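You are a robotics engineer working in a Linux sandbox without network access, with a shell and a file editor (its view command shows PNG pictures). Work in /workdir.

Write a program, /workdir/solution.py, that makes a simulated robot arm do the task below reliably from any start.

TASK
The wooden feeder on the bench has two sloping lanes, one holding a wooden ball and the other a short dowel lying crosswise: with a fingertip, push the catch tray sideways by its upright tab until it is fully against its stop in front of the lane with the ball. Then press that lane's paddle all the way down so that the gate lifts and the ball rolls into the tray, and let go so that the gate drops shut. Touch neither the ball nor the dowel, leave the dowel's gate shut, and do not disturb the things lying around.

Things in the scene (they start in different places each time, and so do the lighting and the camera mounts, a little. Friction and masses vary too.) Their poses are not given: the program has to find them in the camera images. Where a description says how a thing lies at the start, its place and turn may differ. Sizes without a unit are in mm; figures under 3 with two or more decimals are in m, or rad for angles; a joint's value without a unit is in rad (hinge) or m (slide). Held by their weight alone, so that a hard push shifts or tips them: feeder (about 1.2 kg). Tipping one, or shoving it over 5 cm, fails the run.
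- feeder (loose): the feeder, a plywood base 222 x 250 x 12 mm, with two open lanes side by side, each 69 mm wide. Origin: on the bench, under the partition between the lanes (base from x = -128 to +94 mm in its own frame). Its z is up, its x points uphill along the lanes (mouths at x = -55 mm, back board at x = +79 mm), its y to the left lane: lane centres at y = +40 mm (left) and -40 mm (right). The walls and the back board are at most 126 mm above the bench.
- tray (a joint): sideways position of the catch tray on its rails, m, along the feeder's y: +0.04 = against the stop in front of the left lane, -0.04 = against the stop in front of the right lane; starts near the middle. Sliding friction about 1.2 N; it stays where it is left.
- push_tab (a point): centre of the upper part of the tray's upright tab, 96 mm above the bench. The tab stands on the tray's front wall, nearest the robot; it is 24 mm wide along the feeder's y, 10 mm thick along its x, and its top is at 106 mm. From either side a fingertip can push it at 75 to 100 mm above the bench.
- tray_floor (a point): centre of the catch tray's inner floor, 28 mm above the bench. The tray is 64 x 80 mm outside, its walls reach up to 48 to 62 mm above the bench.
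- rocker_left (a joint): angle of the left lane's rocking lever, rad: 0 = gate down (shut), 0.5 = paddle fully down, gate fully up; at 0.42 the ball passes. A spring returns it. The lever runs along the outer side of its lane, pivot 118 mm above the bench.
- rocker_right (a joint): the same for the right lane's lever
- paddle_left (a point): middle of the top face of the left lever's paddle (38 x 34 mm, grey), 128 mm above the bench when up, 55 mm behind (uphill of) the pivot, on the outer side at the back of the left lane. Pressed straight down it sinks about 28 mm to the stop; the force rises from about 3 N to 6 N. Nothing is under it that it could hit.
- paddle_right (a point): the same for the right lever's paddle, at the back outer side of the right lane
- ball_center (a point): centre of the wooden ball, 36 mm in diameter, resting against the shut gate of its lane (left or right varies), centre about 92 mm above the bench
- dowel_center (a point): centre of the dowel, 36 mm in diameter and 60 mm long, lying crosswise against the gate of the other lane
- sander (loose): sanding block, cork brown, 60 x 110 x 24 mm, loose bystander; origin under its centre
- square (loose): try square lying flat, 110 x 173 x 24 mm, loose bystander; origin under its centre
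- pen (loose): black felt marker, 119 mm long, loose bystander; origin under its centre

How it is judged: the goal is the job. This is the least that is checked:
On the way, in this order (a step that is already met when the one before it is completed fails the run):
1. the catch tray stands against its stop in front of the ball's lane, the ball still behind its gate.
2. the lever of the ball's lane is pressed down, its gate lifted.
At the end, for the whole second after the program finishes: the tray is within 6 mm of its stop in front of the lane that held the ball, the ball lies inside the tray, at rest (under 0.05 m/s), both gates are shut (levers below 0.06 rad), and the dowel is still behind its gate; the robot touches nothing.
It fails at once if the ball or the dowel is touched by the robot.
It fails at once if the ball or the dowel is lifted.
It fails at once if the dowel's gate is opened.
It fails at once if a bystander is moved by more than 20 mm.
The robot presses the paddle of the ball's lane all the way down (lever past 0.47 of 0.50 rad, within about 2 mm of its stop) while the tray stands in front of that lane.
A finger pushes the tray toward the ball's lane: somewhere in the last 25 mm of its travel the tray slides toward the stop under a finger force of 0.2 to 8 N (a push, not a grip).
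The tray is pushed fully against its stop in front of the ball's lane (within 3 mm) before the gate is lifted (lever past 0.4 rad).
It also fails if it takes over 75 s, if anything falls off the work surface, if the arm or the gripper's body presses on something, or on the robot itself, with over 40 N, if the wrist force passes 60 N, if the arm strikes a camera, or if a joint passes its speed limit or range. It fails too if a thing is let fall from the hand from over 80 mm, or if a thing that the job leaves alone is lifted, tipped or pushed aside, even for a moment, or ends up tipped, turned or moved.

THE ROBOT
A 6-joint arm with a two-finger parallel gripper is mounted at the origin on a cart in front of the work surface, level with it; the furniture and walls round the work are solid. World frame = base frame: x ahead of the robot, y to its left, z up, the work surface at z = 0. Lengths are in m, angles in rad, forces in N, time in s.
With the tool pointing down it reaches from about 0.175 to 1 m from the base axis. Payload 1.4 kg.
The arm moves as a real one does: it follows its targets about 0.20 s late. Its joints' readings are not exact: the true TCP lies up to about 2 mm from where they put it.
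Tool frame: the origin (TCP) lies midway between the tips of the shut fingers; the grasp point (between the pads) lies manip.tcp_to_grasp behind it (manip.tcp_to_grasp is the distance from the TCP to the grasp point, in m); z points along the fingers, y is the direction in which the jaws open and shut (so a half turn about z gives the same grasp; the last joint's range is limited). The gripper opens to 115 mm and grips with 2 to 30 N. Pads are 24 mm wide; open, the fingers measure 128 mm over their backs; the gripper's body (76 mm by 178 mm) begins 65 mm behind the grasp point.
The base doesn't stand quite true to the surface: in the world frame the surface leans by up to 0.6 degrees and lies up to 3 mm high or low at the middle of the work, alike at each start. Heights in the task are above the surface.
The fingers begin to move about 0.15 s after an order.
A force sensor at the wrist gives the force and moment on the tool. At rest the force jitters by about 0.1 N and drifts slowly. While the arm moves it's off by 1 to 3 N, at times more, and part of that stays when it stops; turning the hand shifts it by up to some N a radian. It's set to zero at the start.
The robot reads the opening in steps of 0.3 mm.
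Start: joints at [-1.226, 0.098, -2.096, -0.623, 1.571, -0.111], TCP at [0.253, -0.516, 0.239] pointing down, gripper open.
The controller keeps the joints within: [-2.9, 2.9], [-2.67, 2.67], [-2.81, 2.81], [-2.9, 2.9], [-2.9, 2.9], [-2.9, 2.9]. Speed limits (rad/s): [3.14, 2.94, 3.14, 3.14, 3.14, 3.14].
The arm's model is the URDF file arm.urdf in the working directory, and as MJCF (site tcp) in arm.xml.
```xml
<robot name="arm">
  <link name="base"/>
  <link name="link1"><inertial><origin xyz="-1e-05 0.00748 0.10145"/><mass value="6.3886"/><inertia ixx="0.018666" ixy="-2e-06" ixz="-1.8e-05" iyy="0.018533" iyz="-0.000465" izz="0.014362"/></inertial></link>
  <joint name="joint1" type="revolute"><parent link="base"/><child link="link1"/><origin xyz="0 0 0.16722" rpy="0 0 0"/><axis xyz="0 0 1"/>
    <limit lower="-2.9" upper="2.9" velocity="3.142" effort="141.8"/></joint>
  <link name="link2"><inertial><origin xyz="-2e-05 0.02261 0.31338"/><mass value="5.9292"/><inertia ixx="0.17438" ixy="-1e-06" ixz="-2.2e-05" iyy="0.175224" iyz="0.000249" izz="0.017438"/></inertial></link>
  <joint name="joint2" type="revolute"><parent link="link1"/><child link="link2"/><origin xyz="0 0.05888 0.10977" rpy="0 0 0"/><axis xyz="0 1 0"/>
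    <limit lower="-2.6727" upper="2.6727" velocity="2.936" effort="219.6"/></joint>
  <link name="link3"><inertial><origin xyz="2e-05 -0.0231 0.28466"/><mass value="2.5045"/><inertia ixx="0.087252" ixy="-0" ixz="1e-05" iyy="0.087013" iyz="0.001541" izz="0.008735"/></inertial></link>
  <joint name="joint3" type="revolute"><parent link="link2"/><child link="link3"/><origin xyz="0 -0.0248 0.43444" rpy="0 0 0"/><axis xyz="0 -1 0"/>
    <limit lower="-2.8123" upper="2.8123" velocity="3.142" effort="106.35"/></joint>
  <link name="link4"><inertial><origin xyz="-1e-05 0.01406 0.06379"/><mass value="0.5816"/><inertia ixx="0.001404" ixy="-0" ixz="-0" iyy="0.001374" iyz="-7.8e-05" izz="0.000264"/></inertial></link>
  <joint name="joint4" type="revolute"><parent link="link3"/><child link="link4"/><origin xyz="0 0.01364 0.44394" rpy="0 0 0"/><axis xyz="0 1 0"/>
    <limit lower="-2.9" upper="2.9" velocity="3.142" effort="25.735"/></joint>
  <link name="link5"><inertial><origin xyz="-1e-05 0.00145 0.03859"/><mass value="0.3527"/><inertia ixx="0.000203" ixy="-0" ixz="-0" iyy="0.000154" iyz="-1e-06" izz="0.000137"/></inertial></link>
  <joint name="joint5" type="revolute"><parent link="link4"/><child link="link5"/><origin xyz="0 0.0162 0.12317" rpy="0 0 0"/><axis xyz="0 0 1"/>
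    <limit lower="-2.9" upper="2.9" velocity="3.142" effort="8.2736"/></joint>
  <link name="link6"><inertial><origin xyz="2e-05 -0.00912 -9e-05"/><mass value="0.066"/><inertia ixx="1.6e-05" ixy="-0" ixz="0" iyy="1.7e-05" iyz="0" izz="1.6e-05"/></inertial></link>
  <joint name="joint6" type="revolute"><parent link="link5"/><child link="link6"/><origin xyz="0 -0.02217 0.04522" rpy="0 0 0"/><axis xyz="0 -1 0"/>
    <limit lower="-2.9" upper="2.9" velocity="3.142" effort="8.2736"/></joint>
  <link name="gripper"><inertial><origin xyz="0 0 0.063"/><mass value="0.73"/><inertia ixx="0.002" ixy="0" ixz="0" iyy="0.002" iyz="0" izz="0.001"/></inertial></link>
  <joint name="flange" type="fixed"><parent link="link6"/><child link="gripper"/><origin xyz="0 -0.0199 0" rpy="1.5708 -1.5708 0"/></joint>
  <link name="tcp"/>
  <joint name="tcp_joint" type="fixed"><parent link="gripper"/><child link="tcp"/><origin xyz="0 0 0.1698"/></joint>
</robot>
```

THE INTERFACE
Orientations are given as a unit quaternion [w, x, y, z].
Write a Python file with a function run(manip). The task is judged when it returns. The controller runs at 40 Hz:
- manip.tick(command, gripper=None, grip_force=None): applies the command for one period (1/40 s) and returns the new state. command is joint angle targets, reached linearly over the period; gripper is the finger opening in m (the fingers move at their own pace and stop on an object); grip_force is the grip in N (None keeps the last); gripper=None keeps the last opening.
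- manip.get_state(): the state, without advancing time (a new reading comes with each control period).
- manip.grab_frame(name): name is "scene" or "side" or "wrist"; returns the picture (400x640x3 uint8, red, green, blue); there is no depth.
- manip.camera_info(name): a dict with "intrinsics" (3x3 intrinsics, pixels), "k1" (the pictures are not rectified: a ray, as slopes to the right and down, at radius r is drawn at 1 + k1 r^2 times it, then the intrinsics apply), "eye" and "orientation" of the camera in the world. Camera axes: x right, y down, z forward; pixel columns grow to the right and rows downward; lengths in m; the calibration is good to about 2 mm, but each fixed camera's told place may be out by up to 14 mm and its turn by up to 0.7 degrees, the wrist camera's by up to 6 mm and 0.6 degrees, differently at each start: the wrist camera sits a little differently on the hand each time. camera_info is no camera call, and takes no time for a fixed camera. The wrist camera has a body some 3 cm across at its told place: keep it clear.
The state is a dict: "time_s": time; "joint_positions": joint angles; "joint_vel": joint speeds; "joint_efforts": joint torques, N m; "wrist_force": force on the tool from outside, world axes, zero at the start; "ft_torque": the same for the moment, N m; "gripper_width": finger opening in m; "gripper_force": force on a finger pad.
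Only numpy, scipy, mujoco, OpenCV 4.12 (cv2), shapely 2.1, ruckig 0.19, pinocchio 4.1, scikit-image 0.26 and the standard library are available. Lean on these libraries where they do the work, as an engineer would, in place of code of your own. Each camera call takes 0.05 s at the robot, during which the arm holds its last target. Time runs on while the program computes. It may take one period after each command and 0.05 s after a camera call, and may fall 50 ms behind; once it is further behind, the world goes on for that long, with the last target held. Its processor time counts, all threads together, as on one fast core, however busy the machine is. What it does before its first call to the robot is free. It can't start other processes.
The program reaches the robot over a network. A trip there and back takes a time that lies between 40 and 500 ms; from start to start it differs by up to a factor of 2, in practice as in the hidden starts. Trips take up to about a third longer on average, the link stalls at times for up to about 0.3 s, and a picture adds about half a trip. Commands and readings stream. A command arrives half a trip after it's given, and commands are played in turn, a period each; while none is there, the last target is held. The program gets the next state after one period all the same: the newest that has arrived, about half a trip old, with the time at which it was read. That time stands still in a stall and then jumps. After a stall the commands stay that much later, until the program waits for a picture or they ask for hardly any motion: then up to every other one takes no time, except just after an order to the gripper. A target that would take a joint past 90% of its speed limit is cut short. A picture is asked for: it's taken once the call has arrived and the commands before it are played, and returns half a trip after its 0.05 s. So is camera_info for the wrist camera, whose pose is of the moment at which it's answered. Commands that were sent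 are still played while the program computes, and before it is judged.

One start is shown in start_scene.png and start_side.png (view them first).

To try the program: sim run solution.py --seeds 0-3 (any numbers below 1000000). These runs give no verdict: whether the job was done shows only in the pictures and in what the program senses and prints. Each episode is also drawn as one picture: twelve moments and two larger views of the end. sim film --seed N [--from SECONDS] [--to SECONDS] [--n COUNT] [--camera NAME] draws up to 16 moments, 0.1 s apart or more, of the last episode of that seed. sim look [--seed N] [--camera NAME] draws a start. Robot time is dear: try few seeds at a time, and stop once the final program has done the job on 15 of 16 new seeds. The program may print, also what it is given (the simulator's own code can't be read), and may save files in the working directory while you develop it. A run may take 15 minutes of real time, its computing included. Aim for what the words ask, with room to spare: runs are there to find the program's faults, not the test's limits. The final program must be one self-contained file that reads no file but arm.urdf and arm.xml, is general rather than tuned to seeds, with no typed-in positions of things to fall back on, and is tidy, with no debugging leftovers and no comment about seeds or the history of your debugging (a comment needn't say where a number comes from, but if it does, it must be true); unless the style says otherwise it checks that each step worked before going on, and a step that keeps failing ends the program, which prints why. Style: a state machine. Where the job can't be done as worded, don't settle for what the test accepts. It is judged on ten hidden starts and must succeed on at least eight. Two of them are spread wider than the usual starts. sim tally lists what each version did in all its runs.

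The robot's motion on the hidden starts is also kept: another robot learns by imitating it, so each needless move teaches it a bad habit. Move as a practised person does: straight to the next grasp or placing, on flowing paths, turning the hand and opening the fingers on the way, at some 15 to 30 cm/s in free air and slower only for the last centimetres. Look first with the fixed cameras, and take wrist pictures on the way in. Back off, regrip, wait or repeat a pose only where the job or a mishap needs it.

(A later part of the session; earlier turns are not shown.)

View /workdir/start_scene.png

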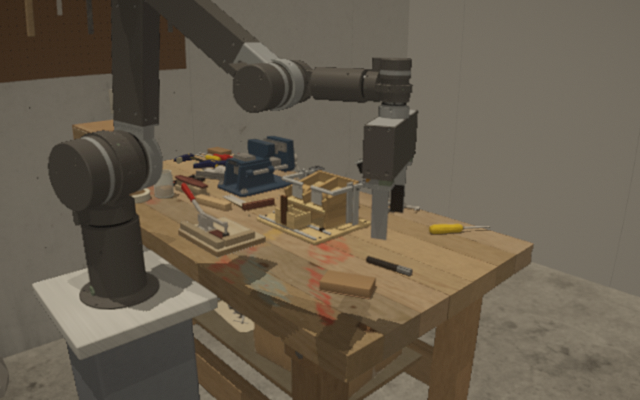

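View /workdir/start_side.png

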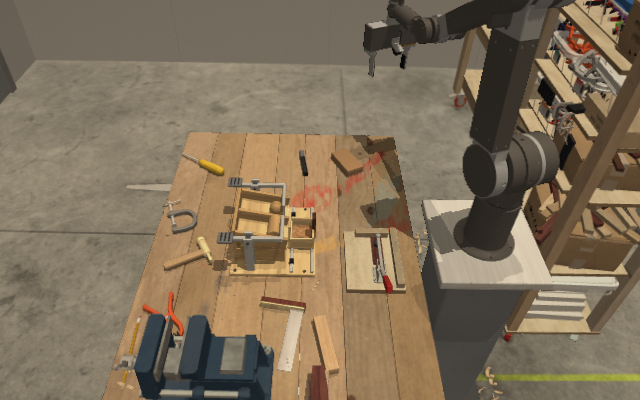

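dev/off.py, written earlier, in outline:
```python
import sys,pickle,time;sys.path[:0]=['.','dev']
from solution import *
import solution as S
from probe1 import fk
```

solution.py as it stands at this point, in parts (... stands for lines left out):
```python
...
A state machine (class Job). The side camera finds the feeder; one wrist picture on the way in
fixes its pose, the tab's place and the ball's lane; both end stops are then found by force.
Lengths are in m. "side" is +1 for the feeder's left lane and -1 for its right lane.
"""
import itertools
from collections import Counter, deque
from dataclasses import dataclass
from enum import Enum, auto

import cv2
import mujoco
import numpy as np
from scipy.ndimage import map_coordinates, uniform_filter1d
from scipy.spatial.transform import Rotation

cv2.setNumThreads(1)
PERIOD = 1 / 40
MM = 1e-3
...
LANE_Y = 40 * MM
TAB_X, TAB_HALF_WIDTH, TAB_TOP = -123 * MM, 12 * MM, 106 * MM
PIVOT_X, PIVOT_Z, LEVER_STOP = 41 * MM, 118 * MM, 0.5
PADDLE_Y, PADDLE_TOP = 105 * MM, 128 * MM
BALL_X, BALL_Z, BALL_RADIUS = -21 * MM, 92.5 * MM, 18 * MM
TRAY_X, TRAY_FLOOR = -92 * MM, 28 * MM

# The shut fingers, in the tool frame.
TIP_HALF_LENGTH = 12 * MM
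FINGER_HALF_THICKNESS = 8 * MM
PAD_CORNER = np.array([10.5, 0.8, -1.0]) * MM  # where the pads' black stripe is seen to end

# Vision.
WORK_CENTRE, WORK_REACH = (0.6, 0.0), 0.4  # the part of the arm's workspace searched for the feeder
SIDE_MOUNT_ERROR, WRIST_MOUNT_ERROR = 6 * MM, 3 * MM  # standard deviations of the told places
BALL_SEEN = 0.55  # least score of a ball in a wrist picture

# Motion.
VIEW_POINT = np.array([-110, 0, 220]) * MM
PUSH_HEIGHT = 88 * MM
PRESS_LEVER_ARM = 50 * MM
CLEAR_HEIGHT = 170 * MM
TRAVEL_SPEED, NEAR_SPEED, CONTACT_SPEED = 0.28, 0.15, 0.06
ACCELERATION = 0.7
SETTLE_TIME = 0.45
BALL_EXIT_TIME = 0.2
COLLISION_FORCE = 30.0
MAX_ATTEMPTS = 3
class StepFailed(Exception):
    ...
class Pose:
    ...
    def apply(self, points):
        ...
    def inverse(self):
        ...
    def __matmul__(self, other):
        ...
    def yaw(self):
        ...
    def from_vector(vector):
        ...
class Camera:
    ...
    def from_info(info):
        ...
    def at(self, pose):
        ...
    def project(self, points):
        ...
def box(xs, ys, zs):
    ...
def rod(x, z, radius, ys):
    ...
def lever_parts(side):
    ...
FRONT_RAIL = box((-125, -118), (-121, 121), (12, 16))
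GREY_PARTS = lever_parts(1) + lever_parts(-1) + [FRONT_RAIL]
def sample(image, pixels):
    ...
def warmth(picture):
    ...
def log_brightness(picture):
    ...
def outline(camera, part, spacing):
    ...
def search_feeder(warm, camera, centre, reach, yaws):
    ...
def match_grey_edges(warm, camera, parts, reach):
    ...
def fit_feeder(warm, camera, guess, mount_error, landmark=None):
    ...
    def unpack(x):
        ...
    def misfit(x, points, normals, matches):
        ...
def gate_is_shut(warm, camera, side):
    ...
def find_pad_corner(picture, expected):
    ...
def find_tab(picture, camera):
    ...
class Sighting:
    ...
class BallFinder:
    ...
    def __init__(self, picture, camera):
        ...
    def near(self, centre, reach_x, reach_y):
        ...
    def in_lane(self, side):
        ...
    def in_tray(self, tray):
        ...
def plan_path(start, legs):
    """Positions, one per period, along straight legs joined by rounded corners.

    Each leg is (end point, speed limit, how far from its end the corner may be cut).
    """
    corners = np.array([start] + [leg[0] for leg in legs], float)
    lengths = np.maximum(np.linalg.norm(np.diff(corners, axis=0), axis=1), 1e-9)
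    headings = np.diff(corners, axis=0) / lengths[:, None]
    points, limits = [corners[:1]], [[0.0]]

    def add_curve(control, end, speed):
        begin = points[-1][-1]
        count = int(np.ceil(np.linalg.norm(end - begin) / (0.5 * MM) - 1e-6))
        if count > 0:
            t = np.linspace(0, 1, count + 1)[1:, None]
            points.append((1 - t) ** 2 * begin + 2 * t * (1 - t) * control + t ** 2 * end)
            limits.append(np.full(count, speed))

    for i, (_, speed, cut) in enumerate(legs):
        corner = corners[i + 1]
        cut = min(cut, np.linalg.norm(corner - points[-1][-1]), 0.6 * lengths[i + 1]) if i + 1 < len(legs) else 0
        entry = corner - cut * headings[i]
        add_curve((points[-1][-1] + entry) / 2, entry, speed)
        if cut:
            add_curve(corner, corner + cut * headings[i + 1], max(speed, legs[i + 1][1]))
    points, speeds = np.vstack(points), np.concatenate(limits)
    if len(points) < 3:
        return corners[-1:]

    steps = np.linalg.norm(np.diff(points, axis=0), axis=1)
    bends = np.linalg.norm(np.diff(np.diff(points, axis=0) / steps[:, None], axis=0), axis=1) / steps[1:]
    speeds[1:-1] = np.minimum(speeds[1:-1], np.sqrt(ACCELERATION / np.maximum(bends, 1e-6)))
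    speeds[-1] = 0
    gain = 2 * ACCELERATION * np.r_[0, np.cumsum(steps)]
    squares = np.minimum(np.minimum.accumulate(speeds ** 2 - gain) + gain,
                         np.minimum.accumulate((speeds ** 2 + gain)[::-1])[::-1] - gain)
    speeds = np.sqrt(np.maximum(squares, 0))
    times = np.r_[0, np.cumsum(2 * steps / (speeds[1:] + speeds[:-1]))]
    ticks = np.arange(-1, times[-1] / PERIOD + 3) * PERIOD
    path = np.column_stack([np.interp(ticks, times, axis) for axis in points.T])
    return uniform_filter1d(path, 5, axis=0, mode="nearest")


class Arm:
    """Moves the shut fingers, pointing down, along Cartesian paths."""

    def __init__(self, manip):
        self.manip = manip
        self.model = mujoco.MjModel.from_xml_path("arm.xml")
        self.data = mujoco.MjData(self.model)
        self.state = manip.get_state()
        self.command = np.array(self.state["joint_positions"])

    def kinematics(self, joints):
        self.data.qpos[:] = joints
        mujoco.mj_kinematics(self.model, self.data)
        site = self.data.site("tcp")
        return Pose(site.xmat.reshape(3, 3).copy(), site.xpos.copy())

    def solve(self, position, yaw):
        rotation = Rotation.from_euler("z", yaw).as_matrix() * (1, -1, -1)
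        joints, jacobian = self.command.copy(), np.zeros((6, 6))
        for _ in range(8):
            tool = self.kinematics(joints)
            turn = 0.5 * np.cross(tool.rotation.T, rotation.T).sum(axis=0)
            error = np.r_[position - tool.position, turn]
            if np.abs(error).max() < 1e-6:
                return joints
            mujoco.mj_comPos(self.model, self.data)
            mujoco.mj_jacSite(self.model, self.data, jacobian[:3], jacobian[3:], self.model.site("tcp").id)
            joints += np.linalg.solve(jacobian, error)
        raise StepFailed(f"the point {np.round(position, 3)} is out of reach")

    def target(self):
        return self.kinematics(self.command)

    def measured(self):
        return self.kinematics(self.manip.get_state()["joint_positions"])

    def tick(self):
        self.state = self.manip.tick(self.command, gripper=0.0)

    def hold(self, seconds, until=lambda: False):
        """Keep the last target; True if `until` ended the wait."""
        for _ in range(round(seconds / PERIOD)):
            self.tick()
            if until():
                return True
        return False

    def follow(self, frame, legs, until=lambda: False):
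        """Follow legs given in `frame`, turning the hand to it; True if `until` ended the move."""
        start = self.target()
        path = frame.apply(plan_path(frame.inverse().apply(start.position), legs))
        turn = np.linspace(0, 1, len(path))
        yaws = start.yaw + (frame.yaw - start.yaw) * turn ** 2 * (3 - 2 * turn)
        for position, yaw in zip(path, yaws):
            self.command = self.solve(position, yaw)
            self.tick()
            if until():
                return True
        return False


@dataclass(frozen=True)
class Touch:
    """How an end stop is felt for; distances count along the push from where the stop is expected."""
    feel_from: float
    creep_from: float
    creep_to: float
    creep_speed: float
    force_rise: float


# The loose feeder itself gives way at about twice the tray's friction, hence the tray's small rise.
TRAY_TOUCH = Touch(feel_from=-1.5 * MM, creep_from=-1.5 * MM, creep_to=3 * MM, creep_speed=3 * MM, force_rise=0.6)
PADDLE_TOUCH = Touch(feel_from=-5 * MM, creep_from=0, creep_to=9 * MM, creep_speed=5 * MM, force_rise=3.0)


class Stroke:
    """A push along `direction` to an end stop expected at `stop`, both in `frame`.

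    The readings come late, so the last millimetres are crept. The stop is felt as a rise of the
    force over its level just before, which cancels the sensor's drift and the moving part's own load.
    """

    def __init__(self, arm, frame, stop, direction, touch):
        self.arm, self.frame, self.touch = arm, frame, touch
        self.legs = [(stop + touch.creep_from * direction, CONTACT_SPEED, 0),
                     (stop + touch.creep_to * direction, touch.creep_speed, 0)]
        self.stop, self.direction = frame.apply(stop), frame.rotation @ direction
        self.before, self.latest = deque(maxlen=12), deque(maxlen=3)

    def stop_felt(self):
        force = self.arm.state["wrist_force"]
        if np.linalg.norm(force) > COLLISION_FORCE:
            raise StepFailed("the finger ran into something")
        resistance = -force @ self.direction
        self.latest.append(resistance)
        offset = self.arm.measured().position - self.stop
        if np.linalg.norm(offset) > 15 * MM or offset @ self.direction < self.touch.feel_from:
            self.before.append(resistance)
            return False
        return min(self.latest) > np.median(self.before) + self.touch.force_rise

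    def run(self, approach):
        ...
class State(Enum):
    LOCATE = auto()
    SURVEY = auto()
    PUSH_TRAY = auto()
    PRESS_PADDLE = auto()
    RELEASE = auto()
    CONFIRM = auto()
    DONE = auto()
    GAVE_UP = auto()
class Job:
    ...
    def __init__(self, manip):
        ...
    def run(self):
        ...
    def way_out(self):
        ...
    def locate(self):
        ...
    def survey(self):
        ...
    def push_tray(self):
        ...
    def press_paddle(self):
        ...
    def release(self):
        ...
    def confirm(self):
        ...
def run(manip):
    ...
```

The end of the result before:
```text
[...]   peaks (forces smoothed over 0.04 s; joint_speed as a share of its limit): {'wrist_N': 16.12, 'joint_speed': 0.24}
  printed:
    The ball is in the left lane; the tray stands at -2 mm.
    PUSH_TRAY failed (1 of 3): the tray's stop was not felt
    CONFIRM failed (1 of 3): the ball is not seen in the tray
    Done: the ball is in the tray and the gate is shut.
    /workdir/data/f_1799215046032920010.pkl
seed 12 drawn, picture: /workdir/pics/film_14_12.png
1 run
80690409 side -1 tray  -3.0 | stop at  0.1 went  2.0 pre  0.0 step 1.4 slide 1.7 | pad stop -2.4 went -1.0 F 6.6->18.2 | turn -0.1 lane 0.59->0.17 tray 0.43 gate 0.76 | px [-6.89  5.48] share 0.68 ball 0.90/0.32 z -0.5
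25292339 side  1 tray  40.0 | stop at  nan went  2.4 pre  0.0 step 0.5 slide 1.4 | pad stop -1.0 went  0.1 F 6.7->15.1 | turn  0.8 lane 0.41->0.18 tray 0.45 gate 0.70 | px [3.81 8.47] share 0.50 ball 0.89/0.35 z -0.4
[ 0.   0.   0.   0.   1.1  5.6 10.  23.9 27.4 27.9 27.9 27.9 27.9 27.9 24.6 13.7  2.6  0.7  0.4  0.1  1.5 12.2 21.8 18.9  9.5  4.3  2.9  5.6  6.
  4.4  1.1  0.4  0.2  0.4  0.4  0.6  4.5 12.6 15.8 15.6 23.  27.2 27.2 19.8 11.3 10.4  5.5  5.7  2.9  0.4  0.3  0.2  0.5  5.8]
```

```bash
cd /workdir; cat > dev/tr2.py <<'E'
import sys,pickle,glob;sys.path[:0]=['.','dev']
from off import *
np.set_printoptions(precision=1,linewidth=250,floatmode='fixed')
for f in sys.argv[1:]:
    d=pickle.load(open(f,'rb'));F=Pose(*d['note']['feeder']);I=F.inverse();sd=d['note']['side']
    M=np.array([I.apply(fk(s['joint_positions'])[0]) for c,s in d['log']])*1e3;W=np.array([I.rotation@s['wrist_force'] for c,s in d['log']]);Tq=np.array([I.rotation@s['ft_torque'] for c,s in d['log']])
    a=np.where((M[:,2]<92)&(M[:,0]<-100))[0];y=M[a,1]*sd-20;k=y>-12;a=a[k][::2];y=y[k][::2]
    print(f[-12:],'\n y ',y,'\n fy',-W[a,1]*sd+np.median(W[a[:12],1]*sd),'\n fx',W[a,0]-W[a[0],0],'\n fz',W[a,2]-W[a[0],2],'\n tq',(Tq[a,0]-np.median(Tq[a[:12],0]))*sd/-.15)
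E
python dev/tr2.py data/r_* data/old/r_*47354138* data/old/r_*13466505* data/old/r_*86734092*
```

```text
80690409.pkl 
 y  [-11.9  -9.0  -7.3  -4.7  -3.2  -2.4  -1.7  -1.2  -0.9  -0.6  -0.5  -0.3  -0.1   0.1   0.1   0.1   0.2   0.4   0.7   0.9   1.1   1.3   1.5   1.7   1.7   2.0   2.0   1.9   0.6  -0.9  -1.8  -3.4] 
 fy [-0.0 -0.2  0.3  0.1  0.1  0.0 -0.1 -0.2 -0.3  0.1 -0.1  0.0  0.0  0.9  2.0  2.7  2.4  2.1  1.8  1.9  1.8  1.7  1.7  1.6  1.6  1.4  1.3 -0.2 -1.6 -1.7 -1.9 -1.5] 
 fx [ 0.0  0.3 -0.5 -0.7 -1.0 -0.7 -1.0 -1.1 -1.3 -1.2 -1.4 -1.2 -1.4 -1.8 -2.1 -2.3 -1.7 -1.2 -0.9 -0.8 -0.7 -0.7 -0.5 -0.2 -0.2  0.0 -0.0  0.2 -0.7 -0.9 -0.8 -0.6] 
 fz [ 0.0  0.1  0.1  0.7  0.7  0.6  0.3  0.1  0.3  0.3  0.3  0.3  0.3  0.8  1.6  2.0  1.4  0.5  0.2  0.1  0.1  0.1 -0.2 -0.4 -0.4 -0.8 -0.8 -1.1 -1.5 -1.3 -1.3 -1.2] 
 tq [ 0.2  0.2  0.1 -0.1 -0.0 -0.0  0.0 -0.0 -0.0 -0.0  0.0  0.0 -0.0  0.8  2.1  2.8  2.5  2.2  2.1  2.1  2.1  2.1  2.0  2.0  2.0  1.8  1.8  0.1 -1.3 -1.3 -1.3 -1.2]
25292339.pkl 
 y  [-10.1  -7.5  -5.7  -4.1  -3.0  -2.3  -2.0  -1.7  -1.3  -1.1  -0.9  -0.7  -0.6  -0.4  -0.2   0.0   0.2   0.4   0.5   0.6   0.8   1.0   1.2   1.3   1.4   1.5   1.6   1.8   1.9   2.0   2.1   2.2   2.3   2.3   2.3   2.4   2.4   2.4   2.4   2.4   2.4
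   2.4   2.4   2.3   2.1   1.1  -0.6  -1.5  -3.2] 
 fy [ 0.8  0.3  0.3  0.4 -0.1  0.0 -0.0 -0.1 -0.1 -0.1 -0.1  0.0  0.1  0.1 -0.1 -0.1  0.0 -0.1 -0.3 -0.2 -0.2 -0.1 -0.3 -0.3  0.7  0.8  0.6  0.7  0.8  0.9  0.8  0.8  0.8  0.8  0.9  0.9  0.9  0.9  0.8  0.9  0.9  0.9  0.9  0.0 -1.6 -1.8 -1.4 -1.1 -1.3] 
 fx [ 0.0 -0.1  0.3  0.8  0.8  0.6  0.7  0.8  0.7  0.7  1.0  0.9  1.1  1.0  1.1  1.0  1.1  0.9  0.9  0.9  1.2  1.2  1.2  1.2  1.4  1.3  0.9  1.0  0.9  0.8  0.8  0.9  0.9  0.9  0.9  0.9  0.9  0.8  0.9  0.8  0.9  0.9  0.9  0.9 -0.1  0.2  0.1  0.3  0.3] 
 fz [ 0.0 -0.2 -0.3 -0.1  0.2  0.0 -0.0  0.0 -0.0 -0.1 -0.3 -0.2 -0.2 -0.2 -0.3 -0.3 -0.2 -0.1 -0.2 -0.1 -0.8 -1.1 -1.1 -1.1 -1.0 -1.0 -1.0 -0.8 -0.8 -0.7 -0.8 -0.8 -0.7 -0.8 -0.7 -0.7 -0.6 -0.7 -0.6 -0.6 -0.7 -0.6 -0.6 -0.7 -1.3 -1.3 -1.6 -1.8 -1.7] 
 tq [ 0.2  0.1  0.0 -0.0 -0.0 -0.0  0.0 -0.0 -0.0 -0.0  0.0  0.0  0.0  0.0  0.0  0.0  0.0  0.0 -0.0  0.0  0.0  0.1  0.0  0.1  1.1  1.2  1.1  1.2  1.2  1.1  1.1  1.2  1.1  1.2  1.1  1.2  1.2  1.1  1.2  1.2  1.2  1.2  1.2  0.3 -1.5 -1.4 -1.3 -1.3 -1.2]
47354138.pkl 
 y  [-11.2  -7.2  -5.0  -3.5  -1.4  -0.5   0.3   0.7   0.9   1.1   1.2   1.4   1.6   1.8   2.0   2.2   2.3   2.5   2.7   2.7   2.7   2.1   0.6  -1.3  -2.8  -4.5] 
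 fy [ 0.4  0.2 -0.5 -0.4 -0.2 -0.2  0.0  0.0 -0.0 -0.0  1.4  1.2  1.1  1.1  1.0  1.0  1.1  1.0  1.1  1.0 -0.1 -1.7 -1.8 -1.9 -1.8 -1.6] 
 fx [0.0 0.2 0.3 0.4 1.8 1.7 1.4 1.4 1.4 1.3 1.0 1.1 1.1 1.4 1.5 1.6 1.7 1.8 1.9 1.8 2.0 1.1 1.2 1.1 1.2 1.2] 
 fz [0.0 1.2 1.8 2.1 2.7 2.7 2.6 2.6 2.4 2.8 3.6 3.5 3.3 3.3 3.2 3.0 3.3 3.3 3.5 3.7 2.5 1.1 1.3 0.9 0.4 0.5] 
 tq [ 0.3  0.1  0.1  0.0 -0.0 -0.0 -0.1 -0.0 -0.0 -0.1  1.6  1.3  1.4  1.4  1.3  1.4  1.4  1.4  1.4  1.4  0.1 -1.4 -1.3 -1.3 -1.2 -1.3]
13466505.pkl 
 y  [-11.0  -7.8  -5.8  -4.0  -2.7  -1.9  -1.4  -1.0  -0.8  -0.6  -0.4  -0.3   0.0   0.2   0.2   0.3   0.4   0.7   0.9   1.1   1.2   1.4   1.6   1.8   1.9   2.0   2.0   1.9   0.7  -1.7  -3.6  -5.1] 
 fy [ 0.5  0.3 -0.0  0.1  0.0  0.1  0.0 -0.2 -0.2 -0.0 -0.2 -0.0  0.0  0.2  1.3  1.2  1.2  1.1  1.1  1.1  1.0  1.0  1.0  1.1  1.1  1.1  1.0 -1.6 -1.6 -0.9 -1.1 -1.2] 
 fx [0.0 0.4 0.6 0.7 0.9 1.4 1.6 1.5 1.7 1.5 1.4 1.4 1.4 1.5 1.6 1.4 1.6 1.6 1.5 1.4 1.5 1.4 1.4 1.4 1.3 1.3 1.2 0.7 0.7 0.4 1.1 0.5] 
 fz [ 0.0 -0.3  0.1 -0.5 -0.4 -0.7 -1.0 -1.2 -1.0 -1.0 -1.0 -0.8 -0.6 -0.5 -0.1 -0.2 -0.1 -0.3 -0.2  0.1 -0.1  0.1  0.1 -0.0 -0.1 -0.1 -0.0 -1.8 -1.7 -2.0 -2.3 -2.4] 
 tq [ 0.3  0.1  0.1  0.0 -0.1 -0.1 -0.1 -0.0 -0.0  0.0  0.0 -0.0  0.0  0.3  1.6  1.3  1.2  1.2  1.3  1.3  1.3  1.2  1.2  1.3  1.3  1.2  1.1 -1.4 -1.4 -1.3 -1.2 -1.3]
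86734092.pkl 
 y  [-11.2  -8.4  -7.1  -4.3  -3.0  -2.1  -1.6  -1.2  -0.9  -0.9  -0.6  -0.2  -0.0   0.1   0.3   0.6   0.8   0.9   1.1   1.1   1.2   1.3   1.4   1.7   1.8   2.0   2.1   2.3   2.3   2.2   1.9   1.0  -0.6  -2.6  -3.1  -4.3] 
 fy [ 0.3 -0.1 -0.1 -0.2 -0.1 -0.2 -0.2  0.1  0.1  0.1  0.1  0.5  0.4  0.1  0.2  0.2  0.1  0.1  0.1  0.9  1.0  1.1  0.9  1.1  1.2  1.2  1.2  1.2  1.2 -0.3 -1.1 -1.3 -1.4 -1.3 -1.1 -1.6] 
 fx [0.0 0.6 0.8 1.0 0.9 0.7 0.8 0.9 0.8 0.8 1.1 1.6 1.8 1.9 2.1 2.0 1.9 2.0 2.1 2.4 2.2 2.3 2.3 2.2 2.2 2.1 2.1 2.0 2.0 1.7 1.0 0.9 0.9 0.9 0.7 0.5] 
 fz [ 0.0 -0.1 -0.3 -0.3 -0.1 -0.3 -0.4 -0.1  0.0 -0.1 -0.2 -0.6 -0.5 -0.5 -0.5 -0.6 -0.7 -1.0 -0.9 -1.3 -1.8 -1.7 -1.4 -1.3 -1.2 -1.1 -1.0 -0.9 -0.9 -1.1 -1.5 -1.6 -1.4 -2.1 -2.2 -1.7] 
 tq [ 0.2  0.1  0.1  0.0  0.0 -0.0 -0.0 -0.0 -0.0 -0.0  0.0 -0.0  0.1  0.0  0.0  0.1  0.0  0.1  0.0  1.1  1.0  1.1  1.1  1.2  1.3  1.2  1.3  1.2  1.1 -0.4 -1.4 -1.4 -1.3 -1.2 -1.2 -1.2]
```

```bash
cd /workdir; python - <<'E'
s=open('solution.py').read()
s=s.replace('''@dataclass(frozen=True)
class Touch:''','''def axial_resistance(state, direction):
    """The force that opposes a push along the fingers."""
    return -state["wrist_force"] @ direction


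def sideways_resistance(state, direction):
    """The force that opposes a level push, from the wrist's moment, which is the steadier reading."""
    return -state["ft_torque"] @ np.cross((0, 0, -1), direction) / SENSOR_TO_CONTACT


@dataclass(frozen=True)
class Touch:''').replace("    feel_from: float\n","    resistance: Callable\n    feel_from: float\n").replace("from enum import Enum, auto\n","from enum import Enum, auto\nfrom typing import Callable\n")
a=s.index('TRAY_TOUCH = ');b=s.index('\n\nclass Stroke')
s=s[:a]+'''TRAY_TOUCH = Touch(sideways_resistance, feel_from=-1.5 * MM, creep_from=-1.5 * MM, creep_to=3.5 * MM,
                   creep_speed=3 * MM, force_rise=0.45)
PADDLE_TOUCH = Touch(axial_resistance, feel_from=-5 * MM, creep_from=0, creep_to=9 * MM,
                     creep_speed=5 * MM, force_rise=3.0)
'''+s[b:]
s=s.replace('''        force = self.arm.state["wrist_force"]
        if np.linalg.norm(force) > COLLISION_FORCE:
            raise StepFailed("the finger ran into something")
        resistance = -force @ self.direction
''','''        if np.linalg.norm(self.arm.state["wrist_force"]) > COLLISION_FORCE:
            raise StepFailed("the finger ran into something")
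        resistance = self.touch.resistance(self.arm.state, self.direction)
''')
s=s.replace("FINGER_HALF_THICKNESS = 8 * MM\n","FINGER_HALF_THICKNESS = 8 * MM\nSENSOR_TO_CONTACT = 150 * MM\n")
s=s.replace("deque(maxlen=12), deque(maxlen=3)","deque(maxlen=12), deque(maxlen=2)")
open('solution.py','w').write(s)
E
python - <<'E'
import sys,pickle,glob;sys.path[:0]=['.','dev']
from off import *
class A:
    def measured(s): return Pose(*fk(s.state['joint_positions'])[::-1])
for f in glob.glob('data/r_*')+glob.glob('data/old/r_*'):
    d=pickle.load(open(f,'rb'));F=Pose(*d['note']['feeder']);sd=d['note']['side'];o=[]
    for stop,dr,t in (([TAB_X,sd*.02,PUSH_HEIGHT],[0,sd,0],TRAY_TOUCH),([.103,sd*.105,.1021],[0,0,-1],PADDLE_TOUCH)):
        a=A();S_=Stroke(a,F,np.array(stop),np.array(dr),t)
        for c,s in d['log']:
            a.state=s
            if S_.stop_felt(): o+=[(a.measured().position-S_.stop)@S_.direction*1e3,min(S_.latest)-np.median(S_.before)];break
    print(f[-12:],np.array(o))
E
cat solution.py
```

View /tmp/m.png

```text
25292339.pkl [ 1.42  1.12 -0.85  3.19]
80690409.pkl [ 0.09  0.84 -2.18  4.09]
51670251.pkl [-0.72  1.38 -1.98  6.24]
68456711.pkl [-0.86  1.36 -0.14  3.28]
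03694042.pkl [ 0.95  1.79 -0.74  3.02]
47354138.pkl [1.34 1.22 1.15 3.38]
97916339.pkl [-0.06  0.64  1.33  3.26]
86734092.pkl [ 1.12  1.04 -1.25  5.53]
11794219.pkl [-0.34  1.38 -0.27  3.34]
13466505.pkl [0.22 1.45 1.67 3.19]
"""Feeder job: push the catch tray in front of the ball's lane, then let the ball out into it.

A state machine (class Job). The side camera finds the feeder; one wrist picture on the way in
fixes its pose, the tab's place and the ball's lane; both end stops are then found by force.
Lengths are in m. "side" is +1 for the feeder's left lane and -1 for its right lane.
"""
import itertools
from collections import Counter, deque
from dataclasses import dataclass
from enum import Enum, auto
from typing import Callable

import cv2
import mujoco
import numpy as np
from scipy.ndimage import map_coordinates, uniform_filter1d
from scipy.spatial.transform import Rotation

cv2.setNumThreads(1)

PERIOD = 1 / 40
MM = 1e-3

# The feeder, in its own frame.
LANE_Y = 40 * MM
TAB_X, TAB_HALF_WIDTH, TAB_TOP = -123 * MM, 12 * MM, 106 * MM
PIVOT_X, PIVOT_Z, LEVER_STOP = 41 * MM, 118 * MM, 0.5
PADDLE_Y, PADDLE_TOP = 105 * MM, 128 * MM
BALL_X, BALL_Z, BALL_RADIUS = -21 * MM, 92.5 * MM, 18 * MM
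TRAY_X, TRAY_FLOOR = -92 * MM, 28 * MM

# The shut fingers, in the tool frame.
TIP_HALF_LENGTH = 12 * MM
FINGER_HALF_THICKNESS = 8 * MM
SENSOR_TO_CONTACT = 150 * MM
PAD_CORNER = np.array([10.5, 0.8, -1.0]) * MM  # where the pads' black stripe is seen to end

# Vision.
WORK_CENTRE, WORK_REACH = (0.6, 0.0), 0.4  # the part of the arm's workspace searched for the feeder
SIDE_MOUNT_ERROR, WRIST_MOUNT_ERROR = 6 * MM, 3 * MM  # standard deviations of the told places
BALL_SEEN = 0.55  # least score of a ball in a wrist picture

# Motion.
VIEW_POINT = np.array([-110, 0, 220]) * MM
PUSH_HEIGHT = 88 * MM
PRESS_LEVER_ARM = 50 * MM
CLEAR_HEIGHT = 170 * MM
TRAVEL_SPEED, NEAR_SPEED, CONTACT_SPEED = 0.28, 0.15, 0.06
ACCELERATION = 0.7
SETTLE_TIME = 0.45
BALL_EXIT_TIME = 0.2
COLLISION_FORCE = 30.0
MAX_ATTEMPTS = 3


class StepFailed(Exception):
    """A step did not have the effect it should."""


# ---------------------------------------------------------------- geometry

@dataclass
class Pose:
    rotation: np.ndarray
    position: np.ndarray

    def apply(self, points):
        return np.asarray(points) @ self.rotation.T + self.position

    def inverse(self):
        return Pose(self.rotation.T, -self.rotation.T @ self.position)

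    def __matmul__(self, other):
        return Pose(self.rotation @ other.rotation, self.apply(other.position))

    @property
    def yaw(self):
        return np.arctan2(self.rotation[1, 0], self.rotation[0, 0])

    @staticmethod
    def from_vector(vector):
        """The pose for a translation followed by a rotation vector."""
        return Pose(cv2.Rodrigues(np.array(vector[3:], float))[0], np.array(vector[:3], float))


@dataclass
class Camera:
    intrinsics: np.ndarray
    k1: float
    pose: Pose

    @staticmethod
    def from_info(info):
        rotation = Rotation.from_quat(np.roll(info["orientation"], -1)).as_matrix()
        return Camera(np.array(info["intrinsics"]), info["k1"], Pose(rotation, np.array(info["eye"])))

    def at(self, pose):
        return Camera(self.intrinsics, self.k1, pose)

    def project(self, points):
        rays = (np.asarray(points) - self.pose.position) @ self.pose.rotation
        slopes = rays[..., :2] / rays[..., 2:]
        slopes = slopes * (1 + self.k1 * np.sum(slopes ** 2, axis=-1, keepdims=True))
        return slopes @ self.intrinsics[:2, :2].T + self.intrinsics[:2, 2]


def box(xs, ys, zs):
    """Corners of a box whose extents are given in mm."""
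    return np.array(list(itertools.product(xs, ys, zs))) * MM


def rod(x, z, radius, ys):
    """Rim points of a cylinder along y, given in mm."""
    angles = np.linspace(0, 2 * np.pi, 24, endpoint=False)
    return np.array([(x + radius * np.cos(a), y, z + radius * np.sin(a)) for y in ys for a in angles]) * MM


def lever_parts(side):
    """Paddle, arm and gate bar of a lever at rest, each a convex set of points."""
    parts = [box((77, 115), (88, 122), (123, 128)),
             box((-45, 77), (96.5, 104.5), (113, 123)),
             rod(-42, 118, 4.5, (20, 102))]
    return [part * (1, side, 1) for part in parts]


FRONT_RAIL = box((-125, -118), (-121, 121), (12, 16))
GREY_PARTS = lever_parts(1) + lever_parts(-1) + [FRONT_RAIL]


# ---------------------------------------------------------------- vision

def sample(image, pixels):
    """Bilinear readings of a one-channel image; NaN outside it."""
    return map_coordinates(image, [pixels[..., 1], pixels[..., 0]], order=1, cval=np.nan)


def warmth(picture):
    """About 0 on grey and 0.3 on wood, in light and in shadow alike."""
    red, blue = picture[..., 0].astype(np.float32), picture[..., 2].astype(np.float32)
    return (red - blue) / (red + blue + 8)


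def log_brightness(picture):
    return np.log(picture.mean(axis=2, dtype=np.float32) + 8)


def outline(camera, part, spacing):
    """Points on a convex part's silhouette, `spacing` pixels apart, with outward image normals."""
    pixels = camera.project(part)
    hull = cv2.convexHull(pixels.astype(np.float32), returnPoints=False)[:, 0]
    points, normals = [np.empty((0, 3))], [np.empty((0, 2))]
    for a, b in zip(hull, np.roll(hull, -1)):
        edge = pixels[b] - pixels[a]
        length = np.linalg.norm(edge)
        count = int(length / spacing)
        if count:
            shares = (np.arange(count)[:, None] + 0.5) / count
            points.append(part[a] + shares * (part[b] - part[a]))
            normals.append(np.tile([edge[1] / length, -edge[0] / length], (count, 1)))
    return np.vstack(points), np.vstack(normals)


def search_feeder(warm, camera, centre, reach, yaws):
    """Rough (x, y, yaw) of the feeder: the grey levers matched in a top view at their height."""
    cell, half = 3 * MM, 46
    steps = np.arange(-int(reach / cell) - half, int(reach / cell) + half + 1) * cell
    xs, ys = np.meshgrid(centre[0] + steps, centre[1] + steps)
    pixels = camera.project(np.dstack([xs, ys, np.full_like(xs, PIVOT_Z + 4 * MM)])).astype(np.float32)
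    grey = np.clip((0.22 - warm) / 0.16, 0, 1)
    top_view = cv2.remap(grey, pixels, None, cv2.INTER_LINEAR)

    levers = np.zeros((2 * half + 1,) * 2, np.float32)
    for part in lever_parts(1) + lever_parts(-1):
        corners = (part[:, :2] / cell + half) * 16
        cv2.fillConvexPoly(levers, cv2.convexHull(corners.astype(np.int32)), 1.0, shift=4)
    template = cv2.GaussianBlur(levers, (0, 0), 1.0) - cv2.GaussianBlur(levers, (0, 0), 4.0)

    best = (-np.inf, None)
    for yaw in yaws:
        turn = cv2.getRotationMatrix2D((half, half), -np.degrees(yaw), 1)
        scores = cv2.matchTemplate(top_view, cv2.warpAffine(template, turn, template.shape), cv2.TM_CCORR)
        _, score, _, (column, row) = cv2.minMaxLoc(scores)
        if score > best[0]:
            best = (score, (xs[0, column + half], ys[row + half, 0], yaw))
    return best[1]


def match_grey_edges(warm, camera, parts, reach):
    """Pair the parts' silhouettes with the grey-to-wood edges within `reach` pixels of them.

    Returns the model points, their normals, the matched pixels and the share that found a match.
    """
    points, normals = map(np.vstack, zip(*(outline(camera, part, 3.0) for part in parts)))
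    offsets = np.arange(-reach - 1.5, reach + 1.6, 0.5)
    pixels = camera.project(points)
    profiles = sample(warm, pixels[:, None] + offsets[:, None] * normals[:, None])
    seen = np.isfinite(profiles).all(axis=1)
    profiles = np.nan_to_num(profiles)
    rises = profiles[:, 4:] - profiles[:, :-4]
    peak = np.argmax(rises[:, 1:-1], axis=1) + 1
    rows = np.arange(len(points))
    before, top, after = (rises[rows, peak + k] for k in (-1, 0, 1))
    found = seen & (top > 0.08) & (top >= before) & (top >= after) & (profiles[rows, peak] < 0.2)
    shift = offsets[peak + 2] + 0.25 * (after - before) / np.maximum(2 * top - before - after, 1e-6)
    matches = pixels + shift[:, None] * normals
    return points[found], normals[found], matches[found], found.sum() / max(seen.sum(), 1)


def fit_feeder(warm, camera, guess, mount_error, landmark=None):
    """Fit the feeder's pose and the camera's mounting error together to the grey parts' edges.

    `landmark` is a (world point, pixel) pair that ties down the mounting error.
    Returns the feeder's pose in the world and the camera in the feeder's frame.
    """
    def unpack(x):
        feeder, mounted = Pose.from_vector(x[:6]), camera.at(camera.pose @ Pose.from_vector(x[6:]))
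        return feeder, mounted, mounted.at(feeder.inverse() @ mounted.pose)

    def misfit(x, points, normals, matches):
        _, mounted, local = unpack(x)
        edges = np.sum((local.project(points) - matches) * normals, axis=1)
        if landmark is None:
            return edges
        return np.r_[edges, 3 * (mounted.project(landmark[0]) - landmark[1])]

    prior = np.r_[guess[0], guess[1], 0, 0, 0, guess[2], np.zeros(6)]
    spread = np.r_[1, 1, 2.5 * MM, 0.006, 0.006, 1, [mount_error] * 3, [0.006] * 3]
    x = prior.copy()
    for reach in (6, 4, 3, 2, 2):
        *pairs, _ = match_grey_edges(warm, unpack(x)[2], GREY_PARTS, reach)
        count = len(pairs[0])
        residual = misfit(x, *pairs)
        jacobian = np.column_stack([(misfit(x + 1e-6 * d, *pairs) - residual) / 1e-6 for d in np.eye(12)])
        step = np.zeros(12)
        for _ in range(4):
            weights = np.ones(len(residual))
            weights[:count] = 1 / (1 + ((residual + jacobian @ step)[:count] / (reach / 4)) ** 2)
            weighted = jacobian.T * weights
            step = -np.linalg.solve(weighted @ jacobian + np.diag(spread ** -2.0),
                                    weighted @ residual + (x - prior) / spread ** 2)
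        x += step
    feeder, _, local = unpack(x)
    share = match_grey_edges(warm, local, GREY_PARTS, 1)[3]
    if share < 0.35:
        raise StepFailed(f"the feeder is not recognised ({share:.0%} of its edges match)")
    return feeder, local


def gate_is_shut(warm, camera, side):
    """Whether the lever's arm and gate bar are seen where they lie at rest."""
    return match_grey_edges(warm, camera, lever_parts(side)[1:], 1)[3] > 0.35


def find_pad_corner(picture, expected):
    """The pixel where the black stripe of the shut pads ends, between the grey fingertips."""
    bright = log_brightness(picture)
    columns = expected[0] + np.arange(-22, 22.1, 0.25)
    rows = np.arange(-22.0, 56.0) + round(expected[1])
    lean = 0.25
    grid = np.dstack(np.broadcast_arrays(columns + lean * (rows[:, None] - expected[1]), rows[:, None]))
    strip = sample(bright, grid)
    black = uniform_filter1d(strip, 36, axis=1)
    flank = uniform_filter1d(strip, 12, axis=1)
    contrast = np.minimum(np.roll(flank, 34, axis=1), np.roll(flank, -34, axis=1)) - black
    middle = np.argmax(np.median(contrast[44:], axis=0))
    stripe = contrast[:, middle]
    level = np.median(stripe[44:])
    if level < 0.3:
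        raise StepFailed("the fingertips are not seen in the wrist picture")

    darkness = black[:, middle] - np.median(black[44:, middle])
    end = 44
    while end > 0 and stripe[end] > level / 2 and darkness[end] < level / 2:
        end -= 1
    profile = strip[end + 3:end + 15].mean(axis=0)
    slopes = np.gradient(np.exp(profile))
    left, right = (slice(max(middle + k - 12, 0), middle + k + 13) for k in (-24, 24))
    edges = [np.average(columns[part], weights=np.maximum(sign * slopes[part], 0) ** 2 + 1e-9)
             for part, sign in ((left, -1), (right, 1))]
    row = rows[end] + 0.5
    return np.array([np.mean(edges) + lean * (row - expected[1]), row])


def find_tab(picture, camera):
    """The tray's position along y, from its dark tab."""
    bright = log_brightness(picture)
    points, normals = outline(camera, box((-128, -118), (-12, 12), (72, 106)), 2.0)
    places = np.arange(-46, 46.1, 0.5) * MM
    pixels = camera.project(points + places[:, None, None] * (0, 1, 0))
    contrast = np.nan_to_num(sample(bright, pixels + 1.5 * normals) - sample(bright, pixels - 1.5 * normals))
    scores = np.clip(contrast, -0.6, 0.6).mean(axis=1)
    if scores.max() < 0.15:
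        raise StepFailed("the tray's tab is not seen")
    return places[np.argmax(scores)]


@dataclass
class Sighting:
    score: float
    place: np.ndarray


class BallFinder:
    """Scores how well the picture's edges run round a ball's outline: about 0 for none, 1 at best."""

    def __init__(self, picture, camera):
        self.camera = camera
        smooth = cv2.GaussianBlur(np.log(picture.astype(np.float32) + 8), (0, 0), 0.6)
        dx, dy = (cv2.Sobel(smooth, cv2.CV_32F, *axis, scale=1 / 8) for axis in ((1, 0), (0, 1)))
        xx, yy, xy = (cv2.transform(product, np.ones((1, 3))) for product in (dx * dx, dy * dy, dx * dy))
        energy = xx + yy + 0.02 ** 2
        self.cos2, self.sin2 = (xx - yy) / energy, 2 * xy / energy

    def near(self, centre, reach_x, reach_y):
        """The best score within the given mm of `centre`, and the place that has it."""
        shifts = itertools.product(range(-reach_x, reach_x + 1), range(-reach_y, reach_y + 1), [0])
        centres = centre + np.array(list(shifts)) * MM
        sight = centre - self.camera.pose.position
        across = np.cross((1, 0, 0), sight)
        axes = np.array([axis / np.linalg.norm(axis) for axis in (across, np.cross(sight, across))])
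        angles = np.linspace(0, 2 * np.pi, 40, endpoint=False)
        rim = BALL_RADIUS * np.column_stack([np.cos(angles), np.sin(angles)]) @ axes
        pixels = self.camera.project(centres[:, None] + rim)
        normals = pixels - pixels.mean(axis=1, keepdims=True)
        doubled = 2 * np.arctan2(normals[..., 1], normals[..., 0])
        agreement = sample(self.cos2, pixels) * np.cos(doubled) + sample(self.sin2, pixels) * np.sin(doubled)
        # Walls and dowel have edges along the feeder's axes only, so the rim's diagonals count most.
        scores = np.average(np.nan_to_num(agreement), axis=1, weights=np.sin(2 * angles) ** 2)
        return Sighting(scores.max(), centres[np.argmax(scores)])

    def in_lane(self, side):
        return self.near(np.array([BALL_X, side * LANE_Y, BALL_Z]), 2, 17)

    def in_tray(self, tray):
        return self.near(np.array([TRAY_X, tray, TRAY_FLOOR + BALL_RADIUS]), 12, 20)


# ---------------------------------------------------------------- motion

def plan_path(start, legs):
    """Positions, one per period, along straight legs joined by rounded corners.

    Each leg is (end point, speed limit, how far from its end the corner may be cut).
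    """
    corners = np.array([start] + [leg[0] for leg in legs], float)
    lengths = np.maximum(np.linalg.norm(np.diff(corners, axis=0), axis=1), 1e-9)
    headings = np.diff(corners, axis=0) / lengths[:, None]
    points, limits = [corners[:1]], [[0.0]]

    def add_curve(control, end, speed):
        begin = points[-1][-1]
        count = int(np.ceil(np.linalg.norm(end - begin) / (0.5 * MM) - 1e-6))
        if count > 0:
            t = np.linspace(0, 1, count + 1)[1:, None]
            points.append((1 - t) ** 2 * begin + 2 * t * (1 - t) * control + t ** 2 * end)
            limits.append(np.full(count, speed))

    for i, (_, speed, cut) in enumerate(legs):
        corner = corners[i + 1]
        cut = min(cut, np.linalg.norm(corner - points[-1][-1]), 0.6 * lengths[i + 1]) if i + 1 < len(legs) else 0
        entry = corner - cut * headings[i]
        add_curve((points[-1][-1] + entry) / 2, entry, speed)
        if cut:
            add_curve(corner, corner + cut * headings[i + 1], max(speed, legs[i + 1][1]))
    points, speeds = np.vstack(points), np.concatenate(limits)
    if len(points) < 3:
        return corners[-1:]

    steps = np.linalg.norm(np.diff(points, axis=0), axis=1)
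    bends = np.linalg.norm(np.diff(np.diff(points, axis=0) / steps[:, None], axis=0), axis=1) / steps[1:]
    speeds[1:-1] = np.minimum(speeds[1:-1], np.sqrt(ACCELERATION / np.maximum(bends, 1e-6)))
    speeds[-1] = 0
    gain = 2 * ACCELERATION * np.r_[0, np.cumsum(steps)]
    squares = np.minimum(np.minimum.accumulate(speeds ** 2 - gain) + gain,
                         np.minimum.accumulate((speeds ** 2 + gain)[::-1])[::-1] - gain)
    speeds = np.sqrt(np.maximum(squares, 0))
    times = np.r_[0, np.cumsum(2 * steps / (speeds[1:] + speeds[:-1]))]
    ticks = np.arange(-1, times[-1] / PERIOD + 3) * PERIOD
    path = np.column_stack([np.interp(ticks, times, axis) for axis in points.T])
    return uniform_filter1d(path, 5, axis=0, mode="nearest")


class Arm:
    """Moves the shut fingers, pointing down, along Cartesian paths."""

    def __init__(self, manip):
        self.manip = manip
        self.model = mujoco.MjModel.from_xml_path("arm.xml")
        self.data = mujoco.MjData(self.model)
        self.state = manip.get_state()
        self.command = np.array(self.state["joint_positions"])

    def kinematics(self, joints):
        self.data.qpos[:] = joints
        mujoco.mj_kinematics(self.model, self.data)
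        site = self.data.site("tcp")
        return Pose(site.xmat.reshape(3, 3).copy(), site.xpos.copy())

    def solve(self, position, yaw):
        rotation = Rotation.from_euler("z", yaw).as_matrix() * (1, -1, -1)
        joints, jacobian = self.command.copy(), np.zeros((6, 6))
        for _ in range(8):
            tool = self.kinematics(joints)
            turn = 0.5 * np.cross(tool.rotation.T, rotation.T).sum(axis=0)
            error = np.r_[position - tool.position, turn]
            if np.abs(error).max() < 1e-6:
                return joints
            mujoco.mj_comPos(self.model, self.data)
            mujoco.mj_jacSite(self.model, self.data, jacobian[:3], jacobian[3:], self.model.site("tcp").id)
            joints += np.linalg.solve(jacobian, error)
        raise StepFailed(f"the point {np.round(position, 3)} is out of reach")

    def target(self):
        return self.kinematics(self.command)

    def measured(self):
        return self.kinematics(self.manip.get_state()["joint_positions"])

    def tick(self):
        self.state = self.manip.tick(self.command, gripper=0.0)

    def hold(self, seconds, until=lambda: False):
        """Keep the last target; True if `until` ended the wait."""
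        for _ in range(round(seconds / PERIOD)):
            self.tick()
            if until():
                return True
        return False

    def follow(self, frame, legs, until=lambda: False):
        """Follow legs given in `frame`, turning the hand to it; True if `until` ended the move."""
        start = self.target()
        path = frame.apply(plan_path(frame.inverse().apply(start.position), legs))
        turn = np.linspace(0, 1, len(path))
        yaws = start.yaw + (frame.yaw - start.yaw) * turn ** 2 * (3 - 2 * turn)
        for position, yaw in zip(path, yaws):
            self.command = self.solve(position, yaw)
            self.tick()
            if until():
                return True
        return False


def axial_resistance(state, direction):
    """The force that opposes a push along the fingers."""
    return -state["wrist_force"] @ direction


def sideways_resistance(state, direction):
    """The force that opposes a level push, from the wrist's moment, which is the steadier reading."""
    return -state["ft_torque"] @ np.cross((0, 0, -1), direction) / SENSOR_TO_CONTACT


@dataclass(frozen=True)
class Touch:
    """How an end stop is felt for; distances count along the push from where the stop is expected."""
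    resistance: Callable
    feel_from: float
    creep_from: float
    creep_to: float
    creep_speed: float
    force_rise: float


# The loose feeder itself gives way at about twice the tray's friction, hence the tray's small rise.
TRAY_TOUCH = Touch(sideways_resistance, feel_from=-1.5 * MM, creep_from=-1.5 * MM, creep_to=3.5 * MM,
                   creep_speed=3 * MM, force_rise=0.45)
PADDLE_TOUCH = Touch(axial_resistance, feel_from=-5 * MM, creep_from=0, creep_to=9 * MM,
                     creep_speed=5 * MM, force_rise=3.0)


class Stroke:
    """A push along `direction` to an end stop expected at `stop`, both in `frame`.

    The readings come late, so the last millimetres are crept. The stop is felt as a rise of the
    force over its level just before, which cancels the sensor's drift and the moving part's own load.
    """

    def __init__(self, arm, frame, stop, direction, touch):
        self.arm, self.frame, self.touch = arm, frame, touch
        self.legs = [(stop + touch.creep_from * direction, CONTACT_SPEED, 0),
                     (stop + touch.creep_to * direction, touch.creep_speed, 0)]
        self.stop, self.direction = frame.apply(stop), frame.rotation @ direction
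        self.before, self.latest = deque(maxlen=12), deque(maxlen=2)

    def stop_felt(self):
        if np.linalg.norm(self.arm.state["wrist_force"]) > COLLISION_FORCE:
            raise StepFailed("the finger ran into something")
        resistance = self.touch.resistance(self.arm.state, self.direction)
        self.latest.append(resistance)
        offset = self.arm.measured().position - self.stop
        if np.linalg.norm(offset) > 15 * MM or offset @ self.direction < self.touch.feel_from:
            self.before.append(resistance)
            return False
        return min(self.latest) > np.median(self.before) + self.touch.force_rise

    def run(self, approach):
        """Follow the approach legs on into the stroke; True if the stop was felt."""
        return (self.arm.follow(self.frame, approach + self.legs, self.stop_felt)
                or self.arm.hold(0.6, self.stop_felt))


# ---------------------------------------------------------------- the job

class State(Enum):
    LOCATE = auto()
    SURVEY = auto()
    PUSH_TRAY = auto()
    PRESS_PADDLE = auto()
    RELEASE = auto()
    CONFIRM = auto()
    DONE = auto()
    GAVE_UP = auto()


class Job:
    """Each state's method does its step, checks it and returns the next state, or raises StepFailed."""

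    def __init__(self, manip):
        self.manip = manip
        self.arm = Arm(manip)
        self.side_camera = Camera.from_info(manip.camera_info("side"))
        self.wrist_camera = Camera.from_info(manip.camera_info("wrist"))
        self.wrist_mount = self.arm.measured().inverse() @ self.wrist_camera.pose
        self.feeder = None
        self.side_guess = None
        self.first_sightings = None
        self.side = None
        self.tray = None
        self.back_off = np.zeros(3)

    def run(self):
        steps = {State.LOCATE: self.locate, State.SURVEY: self.survey, State.PUSH_TRAY: self.push_tray,
                 State.PRESS_PADDLE: self.press_paddle, State.RELEASE: self.release, State.CONFIRM: self.confirm}
        state, failures = State.LOCATE, Counter()
        while state in steps:
            try:
                state = steps[state]()
            except StepFailed as reason:
                failures[state] += 1
                print(f"{state.name} failed ({failures[state]} of {MAX_ATTEMPTS}): {reason}")
                if failures[state] == MAX_ATTEMPTS:
                    state = State.GAVE_UP
                elif state in (State.LOCATE, State.SURVEY):
                    state = State.LOCATE
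                else:
                    state = State.SURVEY
        if state is State.DONE:
            print("Done: the ball is in the tray and the gate is shut.")
        else:
            if self.feeder is not None:
                self.arm.follow(self.feeder, self.way_out())
            print("Gave up: the step above keeps failing.")

    def way_out(self):
        """Legs that take the finger off what it last pushed and up to the clear height."""
        here = self.feeder.inverse().apply(self.arm.target().position)
        if here[2] > CLEAR_HEIGHT - MM:
            return []
        free = here + self.back_off
        return [(free, 1.5 * CONTACT_SPEED, 5 * MM), (np.r_[free[:2], CLEAR_HEIGHT], NEAR_SPEED, 40 * MM)]

    def locate(self):
        """Find the feeder with the side camera."""
        picture = self.manip.grab_frame("side")
        warm = warmth(picture)
        self.side_guess = search_feeder(warm, self.side_camera, WORK_CENTRE, WORK_REACH,
                                        np.radians(np.arange(-48, 49, 4)))
        self.feeder, view = fit_feeder(warm, self.side_camera, self.side_guess, SIDE_MOUNT_ERROR)
        if self.side is None:
            ball = BallFinder(picture, view)
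            self.first_sightings = {side: ball.in_lane(side) for side in (1, -1)}
        return State.SURVEY

    def survey(self):
        """Go above the tab, measure everything in a wrist picture and see what is left to do."""
        self.arm.follow(self.feeder, self.way_out() + [(VIEW_POINT, TRAVEL_SPEED, 0)])
        self.arm.hold(SETTLE_TIME)
        picture = self.manip.grab_frame("wrist")
        tool = self.arm.measured()
        camera = self.wrist_camera.at(tool @ self.wrist_mount)
        warm = warmth(picture)
        corner = tool.apply(PAD_CORNER)
        landmark = (corner, find_pad_corner(picture, camera.project(corner)))
        guess = search_feeder(warm, camera, self.feeder.position, 75 * MM, self.feeder.yaw + np.radians([-3, 0, 3]))
        self.feeder, view = fit_feeder(warm, camera, guess, WRIST_MOUNT_ERROR, landmark)
        self.tray = find_tab(picture, view)

        ball = BallFinder(picture, view)
        if self.side is None:
            left, right = (2 * ball.in_lane(side).score + self.first_sightings[side].score for side in (1, -1))
            if abs(left - right) < 0.25:
                raise StepFailed("the ball cannot be told from the dowel")
            self.side = 1 if left > right else -1
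            print(f"The ball is in the {'left' if self.side > 0 else 'right'} lane; "
                  f"the tray stands at {self.tray / MM:.0f} mm.")
        elif ball.in_lane(self.side).score < BALL_SEEN:
            if ball.in_tray(self.tray).score < BALL_SEEN or not gate_is_shut(warm, view, self.side):
                raise StepFailed("the ball has left its lane, but is not seen in the tray behind a shut gate")
            return State.DONE
        return State.PRESS_PADDLE if self.side * self.tray > LANE_Y - 1.6 * MM else State.PUSH_TRAY

    def push_tray(self):
        """Come down beside the tab and push it sideways until the tray meets its stop."""
        direction = np.array([0, self.side, 0])
        contact = TAB_HALF_WIDTH + FINGER_HALF_THICKNESS
        start = np.array([TAB_X, self.tray, PUSH_HEIGHT]) - (contact + 11 * MM) * direction
        stop = np.array([TAB_X, self.side * LANE_Y, PUSH_HEIGHT]) - contact * direction
        approach = [(np.r_[start[:2], TAB_TOP + 30 * MM], TRAVEL_SPEED, 25 * MM), (start, 0.1, 10 * MM)]
        self.back_off = -10 * MM * direction
        if not Stroke(self.arm, self.feeder, stop, direction, TRAY_TOUCH).run(approach):
            raise StepFailed("the tray's stop was not felt")
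        return State.PRESS_PADDLE

    def press_paddle(self):
        """Press the paddle to its stop; the fingertip's near edge rides on it as it tilts."""
        x, y = PIVOT_X + PRESS_LEVER_ARM + TIP_HALF_LENGTH, self.side * PADDLE_Y
        z = PIVOT_Z + (PADDLE_TOP - PIVOT_Z) / np.cos(LEVER_STOP) - PRESS_LEVER_ARM * np.tan(LEVER_STOP)
        approach = self.way_out() + [((x, y, CLEAR_HEIGHT), TRAVEL_SPEED, 25 * MM),
                                     ((x, y, PADDLE_TOP + 6 * MM), NEAR_SPEED, 0)]
        self.back_off = np.array([0, 0, PADDLE_TOP + 6 * MM - z])
        if not Stroke(self.arm, self.feeder, np.array([x, y, z]), np.array([0, 0, -1]), PADDLE_TOUCH).run(approach):
            raise StepFailed("the paddle's stop was not felt")
        self.arm.hold(BALL_EXIT_TIME)
        return State.RELEASE

    def release(self):
        """Let the paddle up gently and lift clear of it."""
        self.arm.follow(self.feeder, self.way_out())
        return State.CONFIRM

    def confirm(self):
        """See with the side camera that the ball went from its lane to the tray and the gate is shut."""
        picture = self.manip.grab_frame("side")
        warm = warmth(picture)
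        _, view = fit_feeder(warm, self.side_camera, self.side_guess, SIDE_MOUNT_ERROR)
        if not gate_is_shut(warm, view, self.side):
            raise StepFailed("the gate is not seen shut")
        ball = BallFinder(picture, view)
        if ball.in_tray(self.side * LANE_Y).score < ball.near(self.first_sightings[self.side].place, 1, 1).score:
            raise StepFailed("the ball is not seen in the tray")
        return State.DONE


def run(manip):
    Job(manip).run()
```

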